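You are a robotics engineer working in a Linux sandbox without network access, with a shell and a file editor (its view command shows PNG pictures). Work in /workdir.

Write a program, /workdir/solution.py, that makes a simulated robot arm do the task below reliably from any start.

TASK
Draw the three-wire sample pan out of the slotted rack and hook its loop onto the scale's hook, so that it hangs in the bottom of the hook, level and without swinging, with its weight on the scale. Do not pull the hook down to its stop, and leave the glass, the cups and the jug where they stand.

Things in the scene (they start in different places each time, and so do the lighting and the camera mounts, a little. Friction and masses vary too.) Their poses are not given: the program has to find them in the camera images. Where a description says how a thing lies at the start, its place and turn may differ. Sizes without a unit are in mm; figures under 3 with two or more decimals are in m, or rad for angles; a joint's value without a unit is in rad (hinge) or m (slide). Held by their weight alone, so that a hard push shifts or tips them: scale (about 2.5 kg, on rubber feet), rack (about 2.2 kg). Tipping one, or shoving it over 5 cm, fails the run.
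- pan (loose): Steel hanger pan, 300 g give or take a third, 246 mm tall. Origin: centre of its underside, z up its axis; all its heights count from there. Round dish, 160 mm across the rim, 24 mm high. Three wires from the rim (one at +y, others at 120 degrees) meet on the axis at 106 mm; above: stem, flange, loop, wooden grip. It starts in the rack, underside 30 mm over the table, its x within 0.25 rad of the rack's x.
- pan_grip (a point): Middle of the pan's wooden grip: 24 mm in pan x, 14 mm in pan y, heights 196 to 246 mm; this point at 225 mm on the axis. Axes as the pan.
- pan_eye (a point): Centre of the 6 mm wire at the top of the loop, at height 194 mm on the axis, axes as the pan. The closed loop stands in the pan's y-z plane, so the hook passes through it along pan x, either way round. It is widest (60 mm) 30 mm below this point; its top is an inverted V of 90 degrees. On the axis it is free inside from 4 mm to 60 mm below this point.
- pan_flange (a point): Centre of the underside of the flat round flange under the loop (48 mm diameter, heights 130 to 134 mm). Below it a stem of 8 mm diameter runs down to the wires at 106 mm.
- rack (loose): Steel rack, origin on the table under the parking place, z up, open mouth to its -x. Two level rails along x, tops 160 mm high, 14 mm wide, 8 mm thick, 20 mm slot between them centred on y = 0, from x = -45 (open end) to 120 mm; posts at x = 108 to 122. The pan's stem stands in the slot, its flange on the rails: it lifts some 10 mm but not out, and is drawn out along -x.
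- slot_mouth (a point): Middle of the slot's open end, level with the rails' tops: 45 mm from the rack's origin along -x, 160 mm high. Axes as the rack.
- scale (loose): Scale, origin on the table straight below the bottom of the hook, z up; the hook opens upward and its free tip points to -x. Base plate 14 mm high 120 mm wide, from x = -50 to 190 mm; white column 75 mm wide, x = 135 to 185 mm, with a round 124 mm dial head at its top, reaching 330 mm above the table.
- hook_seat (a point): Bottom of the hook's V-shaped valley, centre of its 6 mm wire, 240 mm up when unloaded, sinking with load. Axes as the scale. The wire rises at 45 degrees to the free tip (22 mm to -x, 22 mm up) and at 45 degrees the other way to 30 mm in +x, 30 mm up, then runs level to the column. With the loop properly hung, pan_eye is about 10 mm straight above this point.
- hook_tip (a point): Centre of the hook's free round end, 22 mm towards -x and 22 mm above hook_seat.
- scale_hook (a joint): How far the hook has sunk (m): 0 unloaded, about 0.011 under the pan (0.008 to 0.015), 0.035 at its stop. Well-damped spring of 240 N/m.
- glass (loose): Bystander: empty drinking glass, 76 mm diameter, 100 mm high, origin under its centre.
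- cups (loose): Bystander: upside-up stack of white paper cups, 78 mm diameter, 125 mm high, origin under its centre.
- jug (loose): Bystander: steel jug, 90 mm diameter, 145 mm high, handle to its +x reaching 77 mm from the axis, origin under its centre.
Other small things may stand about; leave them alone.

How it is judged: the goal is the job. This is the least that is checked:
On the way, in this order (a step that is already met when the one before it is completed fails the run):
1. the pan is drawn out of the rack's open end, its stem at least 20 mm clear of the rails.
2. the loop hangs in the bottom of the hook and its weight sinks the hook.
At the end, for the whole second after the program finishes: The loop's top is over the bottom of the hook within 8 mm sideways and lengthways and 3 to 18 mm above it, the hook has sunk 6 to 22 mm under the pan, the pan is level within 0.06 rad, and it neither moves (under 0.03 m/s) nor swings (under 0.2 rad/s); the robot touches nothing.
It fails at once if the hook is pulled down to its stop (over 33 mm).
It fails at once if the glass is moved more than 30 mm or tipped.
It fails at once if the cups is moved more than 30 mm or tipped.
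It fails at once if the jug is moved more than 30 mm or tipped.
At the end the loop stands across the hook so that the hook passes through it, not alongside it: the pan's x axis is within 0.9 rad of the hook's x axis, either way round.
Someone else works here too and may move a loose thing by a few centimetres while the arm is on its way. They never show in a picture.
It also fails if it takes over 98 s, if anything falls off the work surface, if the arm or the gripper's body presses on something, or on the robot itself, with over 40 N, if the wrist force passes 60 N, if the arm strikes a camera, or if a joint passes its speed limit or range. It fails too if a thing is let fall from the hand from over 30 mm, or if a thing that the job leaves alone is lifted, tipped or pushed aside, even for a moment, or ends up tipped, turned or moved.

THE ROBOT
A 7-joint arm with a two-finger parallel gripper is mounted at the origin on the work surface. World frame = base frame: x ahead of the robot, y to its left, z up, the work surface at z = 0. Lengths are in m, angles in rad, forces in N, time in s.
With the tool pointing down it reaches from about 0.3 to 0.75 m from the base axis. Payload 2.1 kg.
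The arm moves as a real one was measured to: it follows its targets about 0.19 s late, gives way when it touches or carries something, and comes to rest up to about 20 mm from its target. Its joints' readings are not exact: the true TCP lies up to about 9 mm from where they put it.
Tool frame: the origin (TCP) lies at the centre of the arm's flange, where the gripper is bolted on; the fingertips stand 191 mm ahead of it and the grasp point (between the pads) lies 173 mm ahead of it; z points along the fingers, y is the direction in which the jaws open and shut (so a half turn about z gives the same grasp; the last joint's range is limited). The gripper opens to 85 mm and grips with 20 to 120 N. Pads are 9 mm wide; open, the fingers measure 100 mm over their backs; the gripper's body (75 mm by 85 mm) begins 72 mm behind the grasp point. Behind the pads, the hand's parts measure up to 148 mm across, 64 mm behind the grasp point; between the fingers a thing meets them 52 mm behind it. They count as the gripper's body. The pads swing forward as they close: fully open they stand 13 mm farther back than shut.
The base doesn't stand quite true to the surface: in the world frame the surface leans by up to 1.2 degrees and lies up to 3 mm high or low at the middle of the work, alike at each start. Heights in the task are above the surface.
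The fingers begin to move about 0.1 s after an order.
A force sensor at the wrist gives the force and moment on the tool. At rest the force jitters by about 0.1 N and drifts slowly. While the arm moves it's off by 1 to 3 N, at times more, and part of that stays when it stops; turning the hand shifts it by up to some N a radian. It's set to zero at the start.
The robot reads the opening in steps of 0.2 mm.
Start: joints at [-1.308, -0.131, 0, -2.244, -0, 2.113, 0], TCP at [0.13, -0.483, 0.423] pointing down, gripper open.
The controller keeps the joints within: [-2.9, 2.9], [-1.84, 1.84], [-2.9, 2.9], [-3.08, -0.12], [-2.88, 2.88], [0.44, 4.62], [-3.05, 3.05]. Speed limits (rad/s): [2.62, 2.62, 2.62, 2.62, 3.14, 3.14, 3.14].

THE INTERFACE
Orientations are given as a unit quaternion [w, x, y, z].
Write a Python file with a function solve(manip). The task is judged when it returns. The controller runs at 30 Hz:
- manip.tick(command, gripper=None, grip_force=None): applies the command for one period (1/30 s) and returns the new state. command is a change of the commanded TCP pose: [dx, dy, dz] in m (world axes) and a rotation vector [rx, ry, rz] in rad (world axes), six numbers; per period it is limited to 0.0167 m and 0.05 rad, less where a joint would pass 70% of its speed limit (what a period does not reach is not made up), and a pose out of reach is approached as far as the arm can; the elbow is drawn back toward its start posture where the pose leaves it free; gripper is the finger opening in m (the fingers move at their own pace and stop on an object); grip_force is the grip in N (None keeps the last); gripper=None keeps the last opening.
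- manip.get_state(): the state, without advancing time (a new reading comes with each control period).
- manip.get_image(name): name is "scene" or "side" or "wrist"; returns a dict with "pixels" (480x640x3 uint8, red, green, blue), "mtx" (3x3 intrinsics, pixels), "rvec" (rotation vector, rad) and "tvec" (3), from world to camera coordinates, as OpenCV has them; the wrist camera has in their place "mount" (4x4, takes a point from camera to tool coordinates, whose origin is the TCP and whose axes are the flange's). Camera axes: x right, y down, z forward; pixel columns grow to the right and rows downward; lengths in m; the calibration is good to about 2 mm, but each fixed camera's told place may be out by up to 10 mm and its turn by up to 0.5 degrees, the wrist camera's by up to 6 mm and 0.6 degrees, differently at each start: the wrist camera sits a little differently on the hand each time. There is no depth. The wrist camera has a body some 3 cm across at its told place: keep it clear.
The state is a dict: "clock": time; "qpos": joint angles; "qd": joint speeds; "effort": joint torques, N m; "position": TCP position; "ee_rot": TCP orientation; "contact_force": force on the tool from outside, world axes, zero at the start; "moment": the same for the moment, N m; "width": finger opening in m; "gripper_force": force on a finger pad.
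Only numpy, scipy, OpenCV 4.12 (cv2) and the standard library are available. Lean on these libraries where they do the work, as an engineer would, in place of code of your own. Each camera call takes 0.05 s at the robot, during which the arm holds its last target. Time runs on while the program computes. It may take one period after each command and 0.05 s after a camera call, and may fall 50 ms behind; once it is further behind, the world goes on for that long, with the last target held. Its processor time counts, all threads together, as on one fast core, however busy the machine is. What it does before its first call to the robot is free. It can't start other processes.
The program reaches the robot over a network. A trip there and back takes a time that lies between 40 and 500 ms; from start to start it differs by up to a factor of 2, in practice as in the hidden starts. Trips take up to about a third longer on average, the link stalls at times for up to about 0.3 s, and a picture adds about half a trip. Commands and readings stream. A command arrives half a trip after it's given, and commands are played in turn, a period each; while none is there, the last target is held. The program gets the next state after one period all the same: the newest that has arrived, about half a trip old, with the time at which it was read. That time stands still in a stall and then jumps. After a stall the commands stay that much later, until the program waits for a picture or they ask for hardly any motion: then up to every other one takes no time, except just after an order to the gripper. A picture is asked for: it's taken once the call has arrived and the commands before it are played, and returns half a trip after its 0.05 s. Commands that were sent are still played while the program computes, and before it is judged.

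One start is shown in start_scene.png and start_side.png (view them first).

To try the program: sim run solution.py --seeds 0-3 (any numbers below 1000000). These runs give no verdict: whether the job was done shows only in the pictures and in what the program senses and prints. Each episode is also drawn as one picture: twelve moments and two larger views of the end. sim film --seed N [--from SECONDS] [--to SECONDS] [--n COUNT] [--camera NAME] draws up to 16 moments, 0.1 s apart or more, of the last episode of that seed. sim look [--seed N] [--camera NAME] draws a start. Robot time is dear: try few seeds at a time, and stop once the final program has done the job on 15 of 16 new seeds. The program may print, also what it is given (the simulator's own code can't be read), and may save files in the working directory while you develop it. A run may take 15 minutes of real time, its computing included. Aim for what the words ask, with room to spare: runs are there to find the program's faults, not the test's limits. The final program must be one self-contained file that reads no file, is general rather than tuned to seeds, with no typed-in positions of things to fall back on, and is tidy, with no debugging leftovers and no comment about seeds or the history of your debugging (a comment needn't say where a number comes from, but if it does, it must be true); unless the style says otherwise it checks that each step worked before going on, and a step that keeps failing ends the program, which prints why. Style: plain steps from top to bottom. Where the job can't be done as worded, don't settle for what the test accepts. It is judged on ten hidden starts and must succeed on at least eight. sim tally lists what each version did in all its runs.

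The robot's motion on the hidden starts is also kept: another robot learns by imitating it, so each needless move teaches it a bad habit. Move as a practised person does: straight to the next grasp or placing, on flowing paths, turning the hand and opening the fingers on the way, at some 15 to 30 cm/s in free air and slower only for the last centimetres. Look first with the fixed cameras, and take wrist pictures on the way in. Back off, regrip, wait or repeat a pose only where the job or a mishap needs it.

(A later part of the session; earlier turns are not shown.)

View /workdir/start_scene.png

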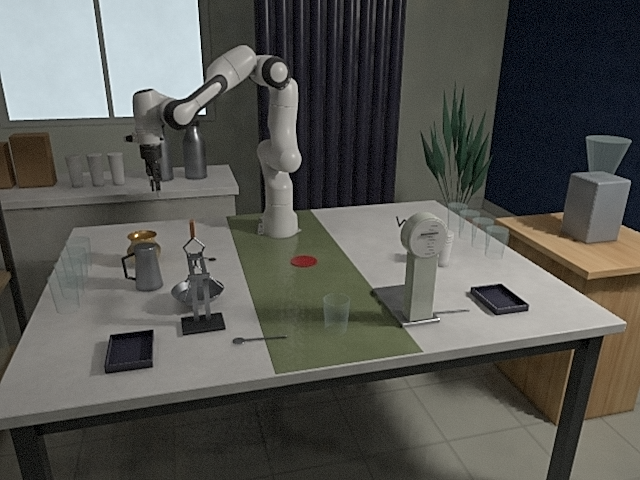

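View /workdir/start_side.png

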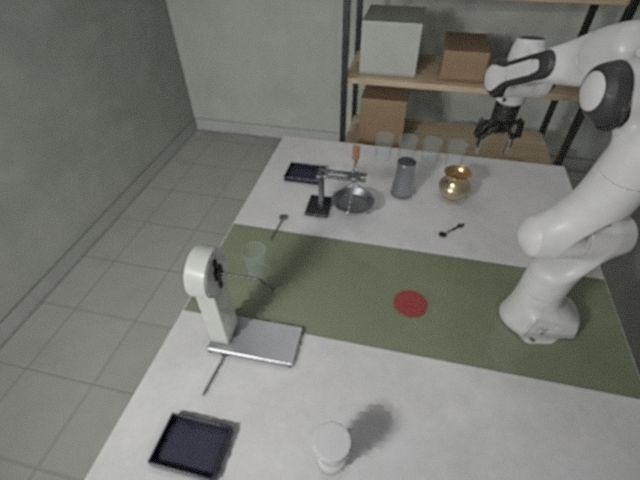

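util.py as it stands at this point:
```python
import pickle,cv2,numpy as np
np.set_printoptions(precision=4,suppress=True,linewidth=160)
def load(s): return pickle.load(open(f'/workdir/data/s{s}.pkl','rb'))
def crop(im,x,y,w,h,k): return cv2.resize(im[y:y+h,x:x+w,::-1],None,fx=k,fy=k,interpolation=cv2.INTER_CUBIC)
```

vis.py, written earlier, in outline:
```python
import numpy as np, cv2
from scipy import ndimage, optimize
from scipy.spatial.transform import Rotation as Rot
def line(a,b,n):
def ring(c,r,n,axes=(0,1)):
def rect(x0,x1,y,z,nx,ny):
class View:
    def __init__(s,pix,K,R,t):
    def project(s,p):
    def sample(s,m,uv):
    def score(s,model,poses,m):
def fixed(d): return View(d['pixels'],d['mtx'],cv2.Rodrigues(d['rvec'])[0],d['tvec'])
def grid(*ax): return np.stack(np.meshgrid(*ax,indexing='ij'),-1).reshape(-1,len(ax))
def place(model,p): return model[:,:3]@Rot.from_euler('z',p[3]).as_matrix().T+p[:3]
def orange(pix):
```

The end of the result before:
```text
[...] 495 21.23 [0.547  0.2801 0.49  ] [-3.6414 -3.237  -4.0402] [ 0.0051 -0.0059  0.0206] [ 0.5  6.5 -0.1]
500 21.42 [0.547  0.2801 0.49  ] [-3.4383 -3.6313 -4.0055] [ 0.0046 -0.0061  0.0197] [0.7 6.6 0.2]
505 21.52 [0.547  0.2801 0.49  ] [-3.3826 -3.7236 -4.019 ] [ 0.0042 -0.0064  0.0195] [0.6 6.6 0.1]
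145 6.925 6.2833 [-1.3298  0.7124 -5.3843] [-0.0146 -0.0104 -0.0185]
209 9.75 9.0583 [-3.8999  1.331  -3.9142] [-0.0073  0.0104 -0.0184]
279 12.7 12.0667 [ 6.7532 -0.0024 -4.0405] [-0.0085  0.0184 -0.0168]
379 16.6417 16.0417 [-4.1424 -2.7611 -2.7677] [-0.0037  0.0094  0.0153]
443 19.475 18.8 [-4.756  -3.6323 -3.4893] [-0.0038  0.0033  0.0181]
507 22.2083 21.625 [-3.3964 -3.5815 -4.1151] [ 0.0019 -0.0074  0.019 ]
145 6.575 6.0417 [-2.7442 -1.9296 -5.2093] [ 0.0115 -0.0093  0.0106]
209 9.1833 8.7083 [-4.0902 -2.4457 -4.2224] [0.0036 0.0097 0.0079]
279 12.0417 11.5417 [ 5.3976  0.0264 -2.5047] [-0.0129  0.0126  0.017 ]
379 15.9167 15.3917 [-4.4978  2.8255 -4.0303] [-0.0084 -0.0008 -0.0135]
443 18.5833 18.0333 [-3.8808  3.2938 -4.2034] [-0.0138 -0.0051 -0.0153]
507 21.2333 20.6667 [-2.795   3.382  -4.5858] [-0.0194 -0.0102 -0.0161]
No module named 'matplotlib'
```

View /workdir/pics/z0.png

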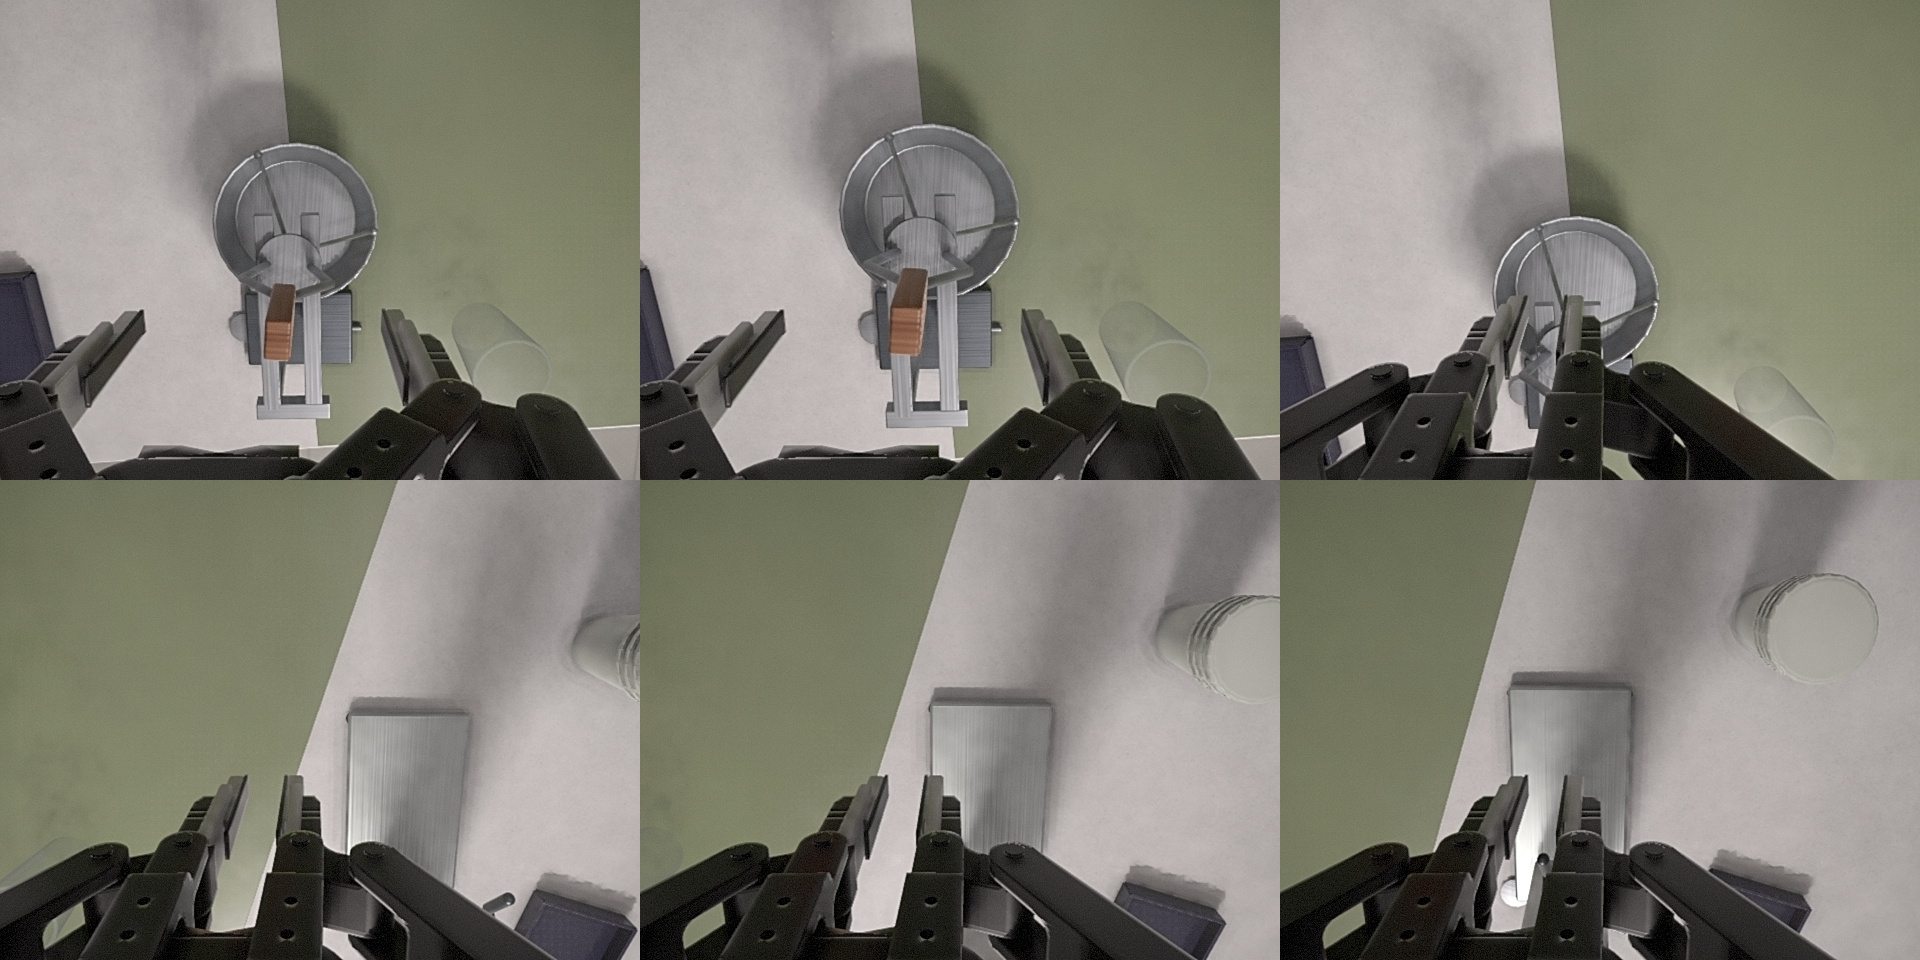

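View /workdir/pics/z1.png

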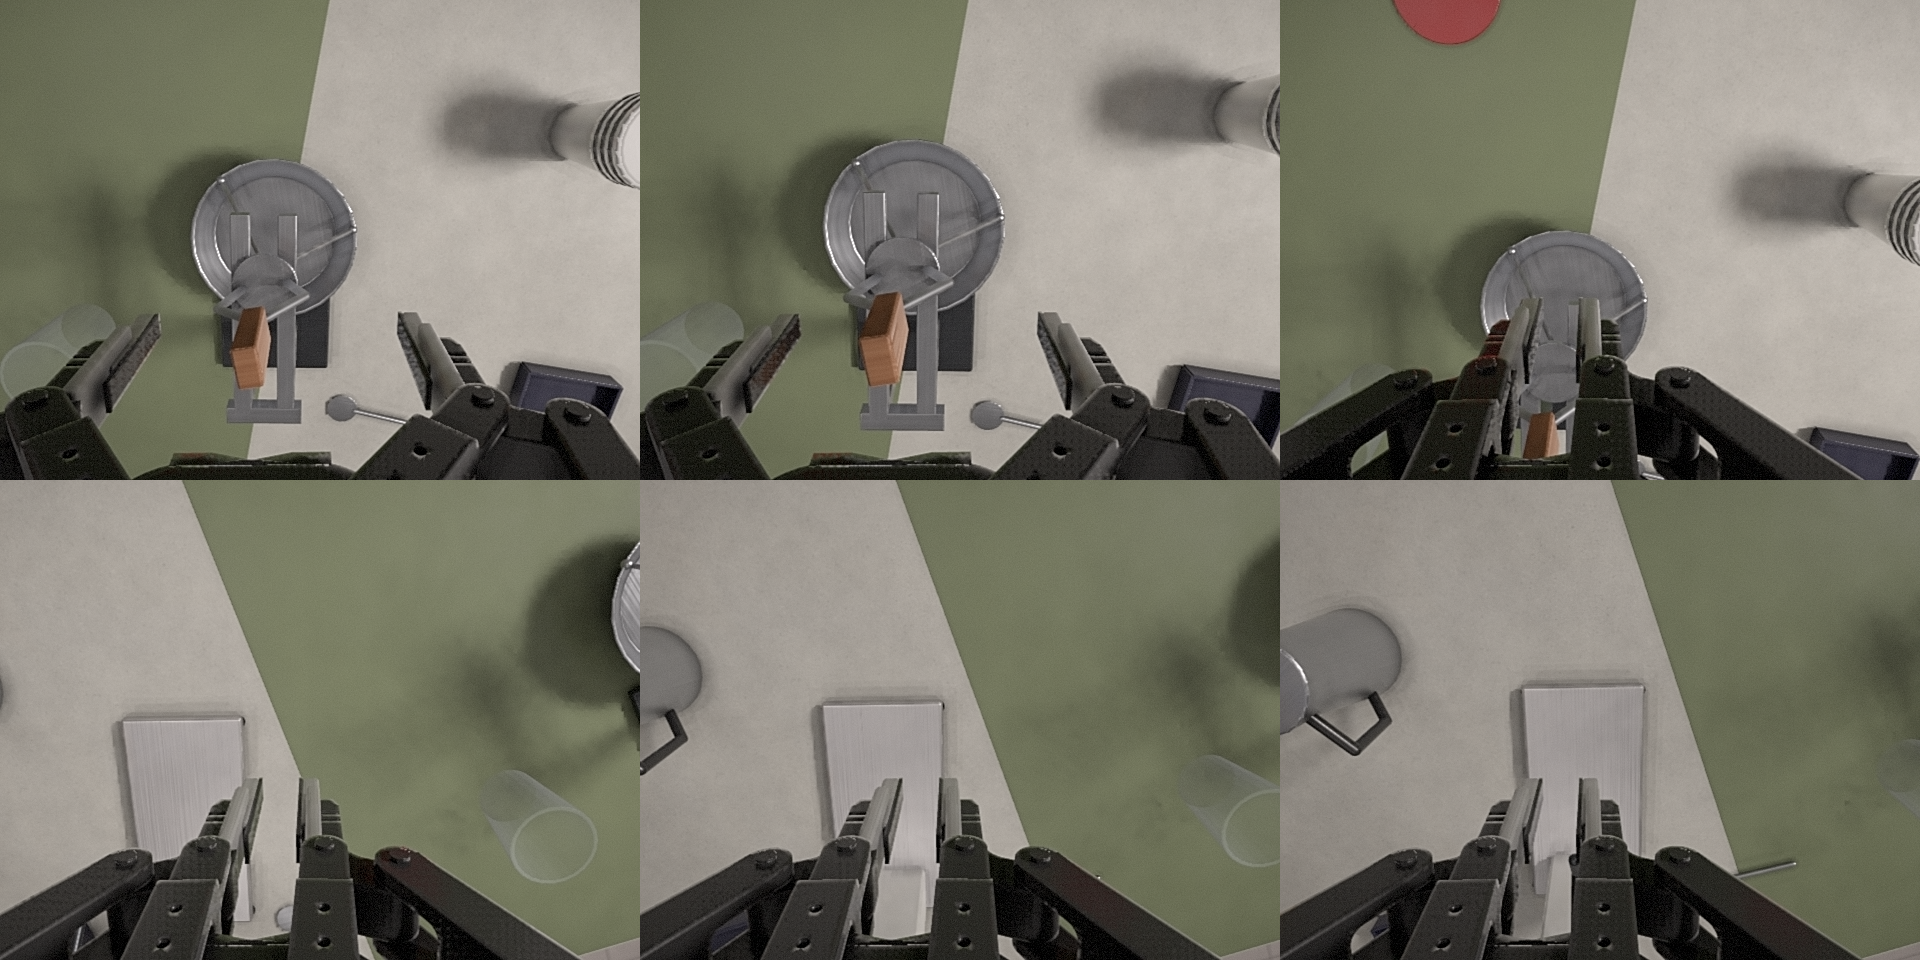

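```bash
cd /workdir; python3 - <<'E'
from util import *
rows=[]
for s in (0,1,5,13):
    d=load(s)['wrist'];Mi=np.linalg.inv(d['mount'])
    im=np.clip((d['pixels']/255.)**.6*255,0,255).astype(np.uint8)
    o=crop(im,40,285,440,195,4).copy()
    for y in(-42.5,42.5):
      for x in(-4.5,4.5):
        for z in (178,141):
            q=d['mtx']@(Mi@[x/1e3,y/1e3,z/1e3,1])[:3];q=q[:2]/q[2]
            cv2.circle(o,tuple(((q-[40,285]+.5)*4).astype(int)),3,(0,0,255),-1)
    rows.append(o)
cv2.imwrite('pics/z.png',np.vstack(rows[:3]))
E
```

View /workdir/pics/z.png

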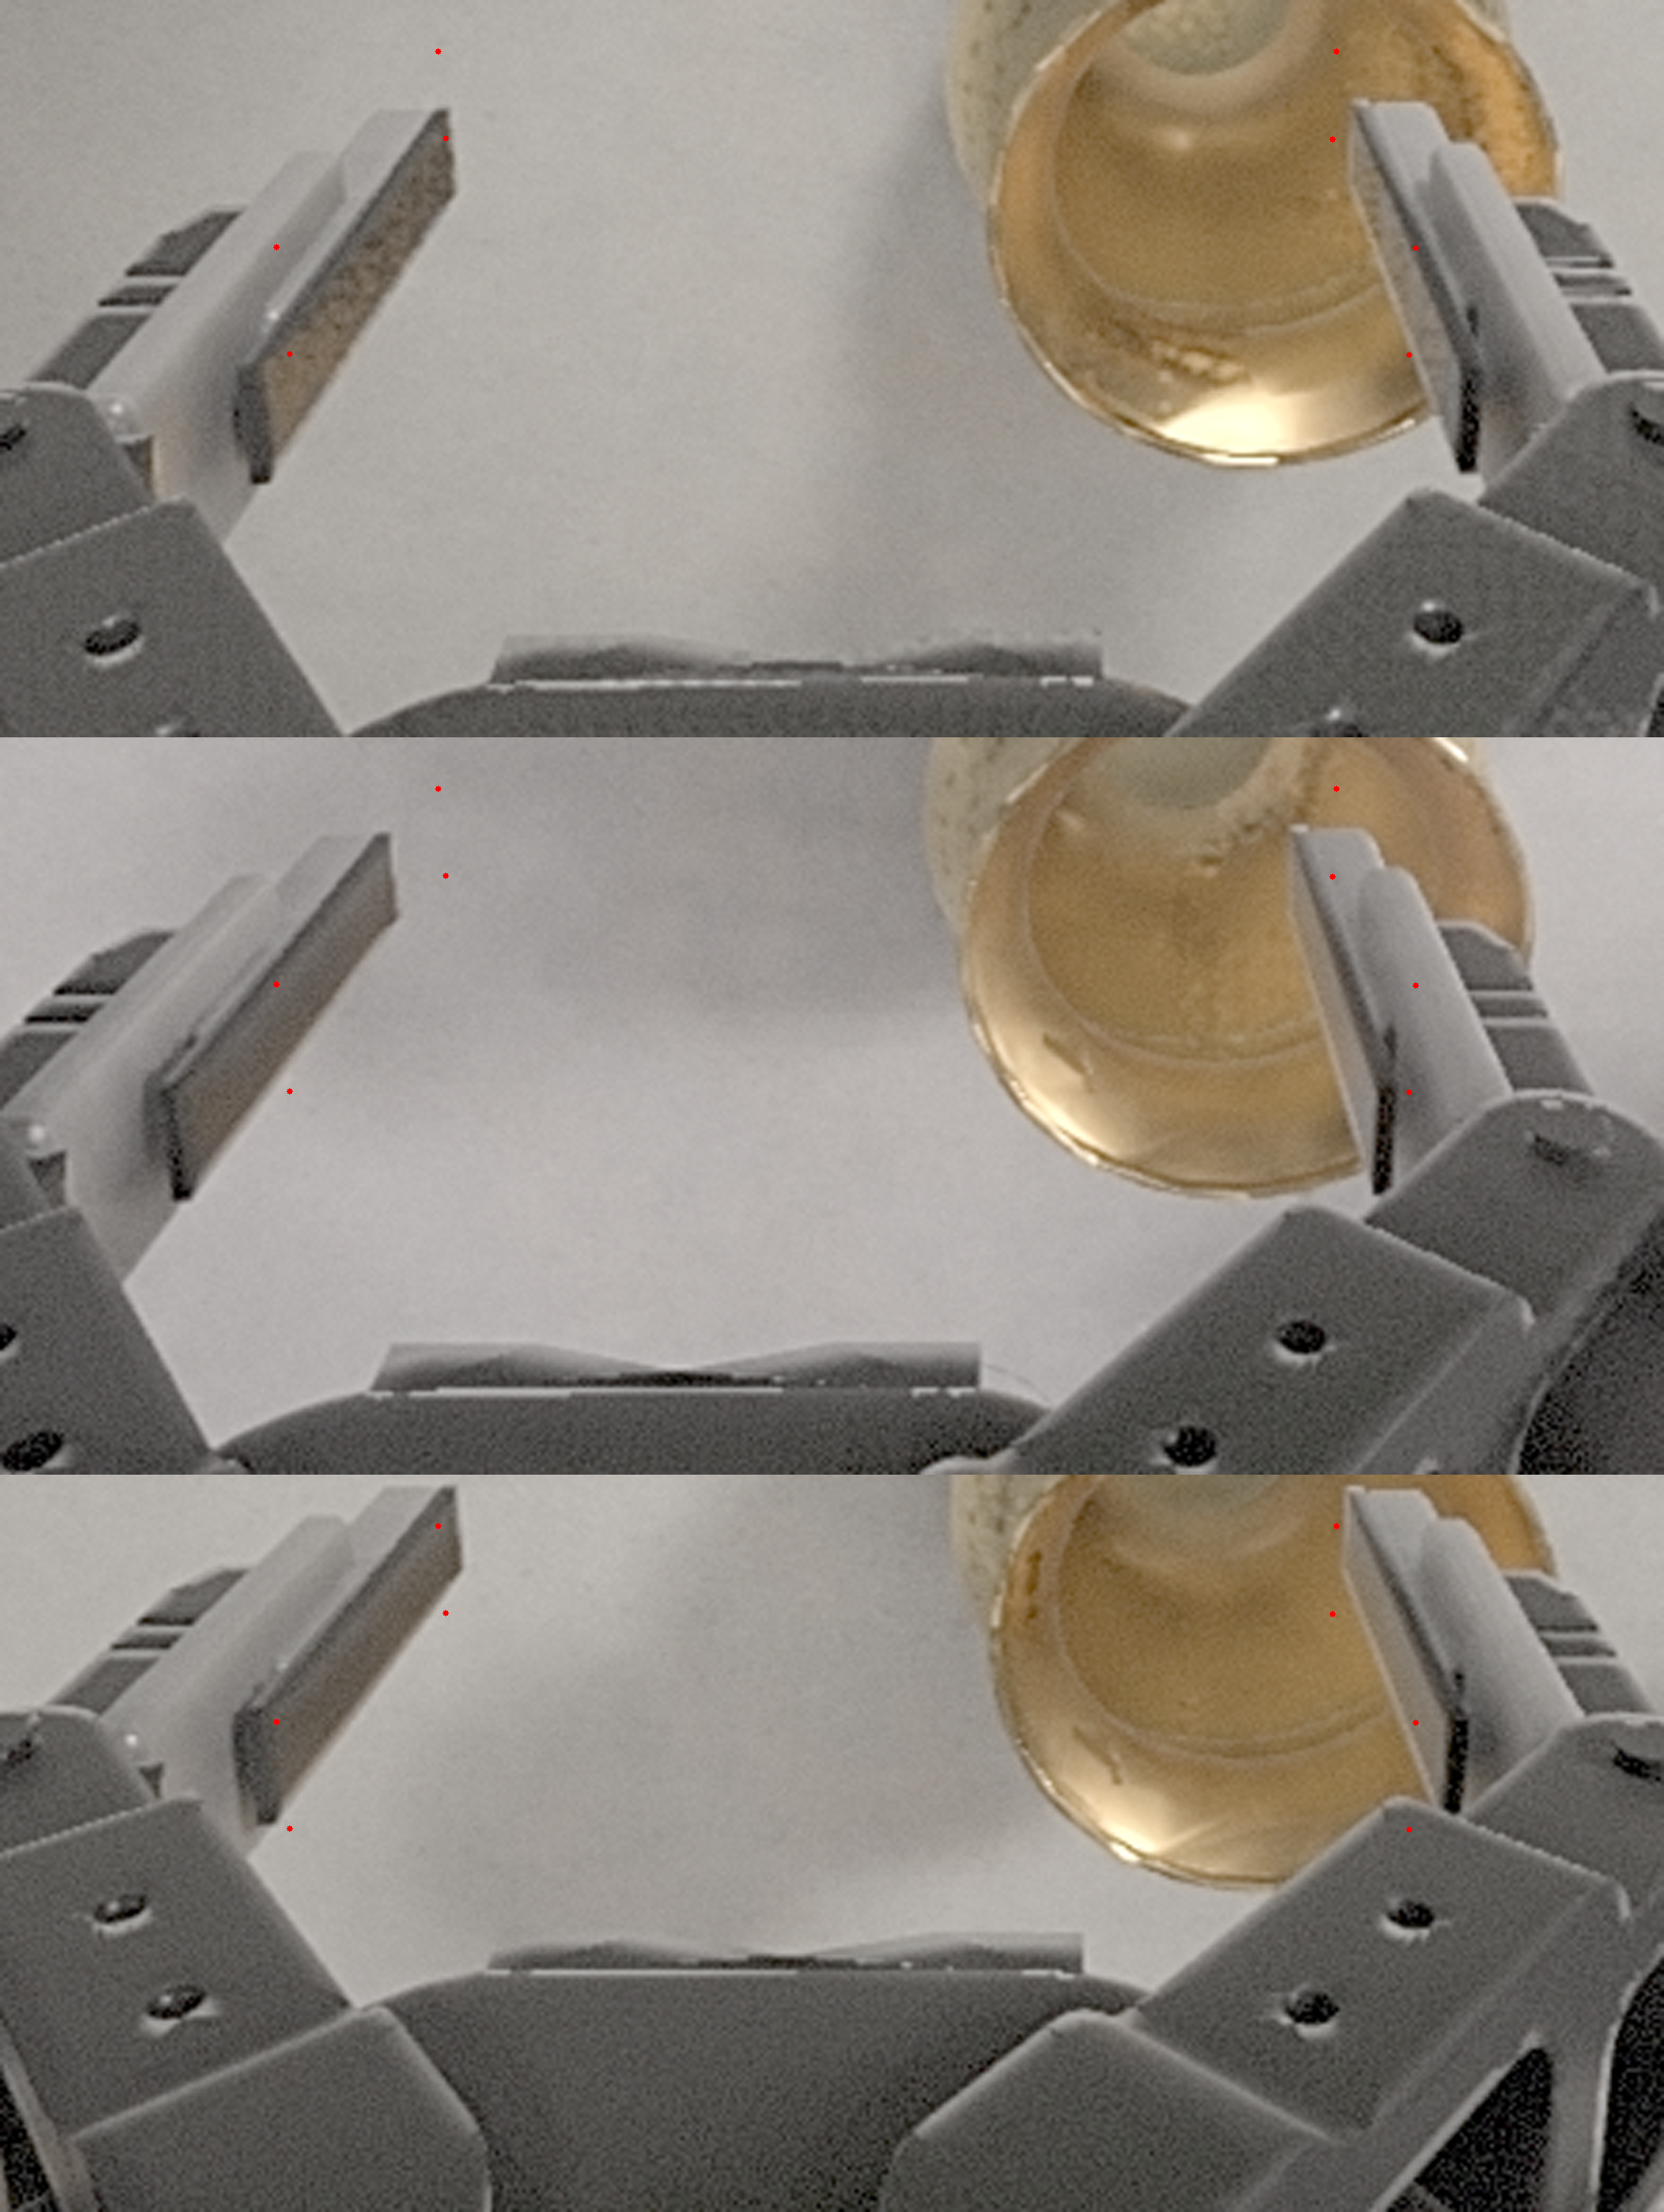

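```bash
cd /workdir; cat > vis.py <<'E'
import cv2
import numpy as np
from scipy import ndimage, optimize
from scipy.spatial.transform import Rotation

def line(a, b, n, radius=0.0):
    a, b = np.array(a, float), np.array(b, float)
    points = a + (np.arange(n)[:, None] + 0.5) / n * (b - a)
    along = np.tile((b - a) / np.linalg.norm(b - a), (n, 1))
    return np.c_[points / 1000, along, np.full(n, radius / 1000)]
def wire(a, b, n, radius=3.0):
    return np.r_[line(a, b, n, radius), line(a, b, n, -radius)]
def ring(centre, radius, n, axes=(0, 1), span=(0,360)):
    angle = np.radians(np.linspace(*span, n, endpoint=False))[:, None]
    u, v = np.eye(3)[list(axes)]
    points = centre + radius * (np.cos(angle) * u + np.sin(angle) * v)
    return np.c_[points / 1000, np.cos(angle) * v - np.sin(angle) * u, np.zeros(n)]
def outline(corners, spacing):
    return np.vstack([line(a, b, max(2, round(np.linalg.norm(np.subtract(a, b)) / spacing))) for a, b in zip(corners, corners[1:])])
def rect(x0, x1, y0, y1, z, spacing):
    return outline([(x0, y0, z), (x1, y0, z), (x1, y1, z), (x0, y1, z), (x0, y0, z)], spacing)
def about(height, *parts):
    model = np.vstack(parts); model[:, 2] -= height / 1000
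    return model
def frame(pose):
    pose = np.asarray(pose, float)
    T = np.zeros(pose.shape[:-1] + (4, 4))
    T[..., :3, :3] = Rotation.from_euler("ZYX", pose[..., 3:]).as_matrix()
    T[..., :3, 3], T[..., 3, 3] = pose[..., :3], 1
    return T
def pose_of(T):
    return np.r_[T[:3, 3], Rotation.from_matrix(T[:3, :3]).as_euler("ZYX")]
class View:
    def __init__(self, picture, camera):
        self.pixels, self.mtx, self.camera = picture["pixels"], picture["mtx"], camera
        image = np.sqrt(cv2.GaussianBlur(self.pixels.astype(np.float32), (0, 0), 0.8))
        gx, gy = cv2.Sobel(image, -1, 1, 0, scale=1/8), cv2.Sobel(image, -1, 0, 1, scale=1/8)
        mean = np.full((1, 3), 1 / 3, np.float32)
        xx, yy, xy = (cv2.transform(g, mean) for g in (gx * gx, gy * gy, gx * gy))
        power = xx + yy
        direction = np.dstack([xx - yy, 2 * xy]) / (power + 0.1**2)[..., None]
        self.sharp = direction * np.sqrt(np.sqrt(power))[..., None]
        self.broad = cv2.GaussianBlur(direction, (0, 0), 2.5)
    def uv(self, model, poses):
        P = (self.mtx @ np.linalg.inv(self.camera)[:3] @ frame(poses)).astype(np.float32).transpose(1, 0, 2)
        model = model.astype(np.float32)
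        x, y, z = P[..., :3] @ model[:, :3].T + P[..., 3:]
        dx, dy, dz = P[..., :3] @ model[:, 3:6].T
        u, v = x / z, y / z
        nu, nv = v * dz - dy, dx - u * dz
        norm = np.sqrt(nu * nu + nv * nv) + 1e-6
        nu, nv = nu / norm, nv / norm
        shift = model[:, 6] * float(self.mtx[0, 0]) / z
        return u + shift * nu, v + shift * nv, nu, nv
    def score(self, model, poses, edges):
        u,v,nu,nv=self.uv(model,poses)
        seen = cv2.remap(edges, u, v, cv2.INTER_LINEAR)
        return (seen[..., 0] * (nu * nu - nv * nv) + seen[..., 1] * 2 * nu * nv).mean(1)
    def fit(self, model, guess, reach, edges=None):
        edges = self.sharp if edges is None else edges
        free = np.diag(reach)[np.flatnonzero(reach)]
        best = optimize.differential_evolution(lambda x: -self.score(model, guess + x.T @ free, edges), [(-1, 1)] * len(free),
            strategy="randtobest1bin", popsize=20, maxiter=60, tol=0.002, recombination=0.9, polish=False, seed=0, updating="deferred", vectorized=True)
        return guess + best.x @ free, -best.fun
    def search(self, model, guess, reach, step):
        axes = [np.arange(-r, r + 1e-9, s) if r else [0] for r, s in zip(reach, step)]
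        poses = guess + np.stack(np.meshgrid(*axes), -1).reshape(-1, 6)
        return poses[self.score(model, poses, self.broad).argmax()]
def draw(v,items,k=2):
    im=cv2.resize(v.pixels[:,:,::-1],None,fx=k,fy=k,interpolation=cv2.INTER_CUBIC)
    for (m,p),c in zip(items,[(0,0,255),(0,255,0),(255,0,0),(0,255,255)]):
        u,w,_,_=v.uv(m,np.array([p]))
        for a,b in zip(u[0],w[0]): cv2.circle(im,(int((a+.5)*k),int((b+.5)*k)),1,c,-1)
    return im
def pads(z0=140,z1=178,y=42.7,x=4.5,t=7):
    return np.vstack([outline([(-x,s*(y+t),z1),(-x,s*y,z1),(x,s*y,z1),(x,s*y,z0),(-x,s*y,z0),(-x,s*y,z1)],1.5) for s in(-1,1)])
def pan(rf=61,zf=3,yl=18,R=80,zr=24):
    return about(194,ring((0,0,zr),R,60),ring((0,0,zf),rf,30,span=(60,300)),ring((0,0,134),24,14,span=(100,260)),
      *[wire((0,s*9,185),(0,s*30,164),6) for s in(-1,1)],*[wire((0,s*30,164),(0,s*yl,134),6) for s in(-1,1)],
      rect(-12,12,-7,7,246,2.5),*[line((-12,s*7,196),(-12,s*7,246),10) for s in(-1,1)],line((-12,-7,196),(-12,7,196),5),
      *[wire((80*np.cos(a),80*np.sin(a),24),(30*np.cos(a),30*np.sin(a),75.25),8,1.5) for a in np.radians([90,210])])
def rails():
    return about(160,*[outline([(-25,s*10,160),(-45,s*10,160),(-45,s*24,160),(-15,s*24,160)],3) for s in(-1,1)],*[line((30,y,160),(105,y,160),14) for y in(-24,-10,10,24)])
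E
cat > t2.py <<'E'
from util import *; from vis import *; import time
V=[];Ps=[]
for s in range(16):
    d=load(s)['wrist'];v=View(d,d['mount']);t=time.process_time()
    M=pads();M[:,2]-=.16
    p=v.search(M,np.array([0,0,.16,0,0,0]),[.009,.009,.008,0,0,0],[.001,.001,.002,1,1,1])
    p,q=v.fit(M,p,[.002,.002,.004,.015,0,0]);print(s,p*1e3,round(q,3),round(time.process_time()-t,3));V.append(v);Ps.append(p)
print(np.mean(Ps,0)*1e3,np.std(Ps,0)*1e3)
def tot(a):
    M=pads(*a);M[:,2]-=.16
    return -np.mean([v.score(M,p[None],v.sharp)[0] for v,p in zip(V,Ps)])
r=optimize.minimize(tot,[140,178,42.7,4.5,7],method='Powell');print(r.x,r.fun)
ims=[draw(V[i],[(M,Ps[i])])[540:900,100:940] for i in(0,5)]
out=[]
for k in(0,1):
    P,log,pics=pickle.load(open(f'data/e1_{k}.pkl','rb'))
    for im,s,n in pics[:2]:
        T=np.eye(4);T[:3,:3]=Rotation.from_quat(s['ee_rot'],scalar_first=True).as_matrix();T[:3,3]=s['position']
        t=time.process_time();v=View(im,T@im['mount']);g=np.r_[P['rack'][:2],.224,P['rack'][3],0,0]
        p=v.search(pan(),g,[.06,.06,0,.3,0,0],[.004,.004,1,.1,1,1])
        p,q=v.fit(pan(),p,[.008,.008,.02,.15,0,0]);print(p,q)
        p,q=v.fit(pan(),p,[.003,.003,.005,.05,.04,.04]);print(p,q)
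        g=p.copy();g[2]-=.064;g[3]=P['rack'][3]
        r,q=v.fit(rails(),g,[.008,.008,0,.15,0,0]);print(' rack',r,q,time.process_time()-t)
    out.append(draw(v,[(pan(),p),(rails(),r)],3)[330:1330,450:1290])
cv2.imwrite('pics/z.png',np.vstack([np.hstack(ims),np.hstack(out)]))
E
OMP_NUM_THREADS=1 python3 t2.py
```

View /workdir/pics/z.png

```text
0 [  3.4573  -1.9724 155.2925  -2.1596   0.       0.    ] 0.76 0.07
1 [  3.6675   4.4101 153.2466   5.8798   0.       0.    ] 0.747 0.071
2 [  5.557   -0.1877 160.999    2.1726   0.       0.    ] 0.797 0.12
3 [  0.0924  -0.4449 154.4779   5.1729   0.       0.    ] 0.767 0.115
4 [ -0.6925  -0.3146 162.1085  -1.1705   0.       0.    ] 0.753 0.121
5 [ -3.8892  -1.699  160.0044   8.6572   0.       0.    ] 0.807 0.159
6 [  0.5986  -2.1112 153.0398   2.094    0.       0.    ] 0.831 0.071
7 [  1.5856   2.2936 158.5813  -8.5055   0.       0.    ] 0.807 0.077
8 [  2.1689   3.0757 155.9522 -12.4615   0.       0.    ] 0.746 0.08
9 [  0.2565  -2.6222 156.1968   6.8497   0.       0.    ] 0.703 0.071
10 [  4.5594   4.5021 162.5434  -8.3657   0.       0.    ] 0.791 0.121
11 [  5.1022  -2.0831 159.7746  13.1181   0.       0.    ] 0.775 0.145
12 [ -0.8409   1.1891 156.0522  -0.0752   0.       0.    ] 0.733 0.094
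13 [  1.1987  -2.3147 157.7125  -0.7339   0.       0.    ] 0.724 0.137
14 [  3.6615  -0.6053 159.2252  -5.2437   0.       0.    ] 0.733 0.129
15 [  0.2903   5.9229 156.0555   4.7436   0.       0.    ] 0.657 0.113
[  1.6733   0.4399 157.5789   0.6233   0.       0.    ] [2.4647 2.6966 2.9017 6.6725 0.     0.    ]
[139.852  178.1165  42.6912   4.6246   3.5846] -0.78072304
[ 0.6916 -0.2151  0.2192 -0.1417  0.      0.    ] 0.45717939734458923
[ 0.6945 -0.2145  0.2147 -0.1464  0.0198 -0.0135] 0.6285619735717773
 rack [ 0.6974 -0.216   0.1507 -0.0526  0.0198 -0.0135] 0.6017876267433167 0.970138994
[ 0.6911 -0.2145  0.2191 -0.1378  0.      0.    ] 0.4069211781024933
[ 0.694  -0.2141  0.2146 -0.1459  0.0204 -0.0143] 0.6013492345809937
 rack [ 0.6995 -0.2156  0.1506 -0.0511  0.0204 -0.0143] 0.6037278771400452 0.3716029089999999
[0.6139 0.1815 0.2221 0.3796 0.     0.    ] 0.44183778762817383
[ 0.6154  0.1824  0.2189  0.3681  0.0087 -0.0075] 0.504395604133606
 rack [ 0.6109  0.1804  0.1549  0.1774  0.0087 -0.0075] 0.4866149425506592 0.5083873260000003
[0.613  0.1817 0.222  0.3669 0.     0.    ] 0.43247130513191223
[ 0.6148  0.1827  0.2178  0.3464  0.0167 -0.0139] 0.4998885989189148
 rack [ 0.6122  0.1803  0.1538  0.181   0.0167 -0.0139] 0.45353955030441284 0.406569706
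```

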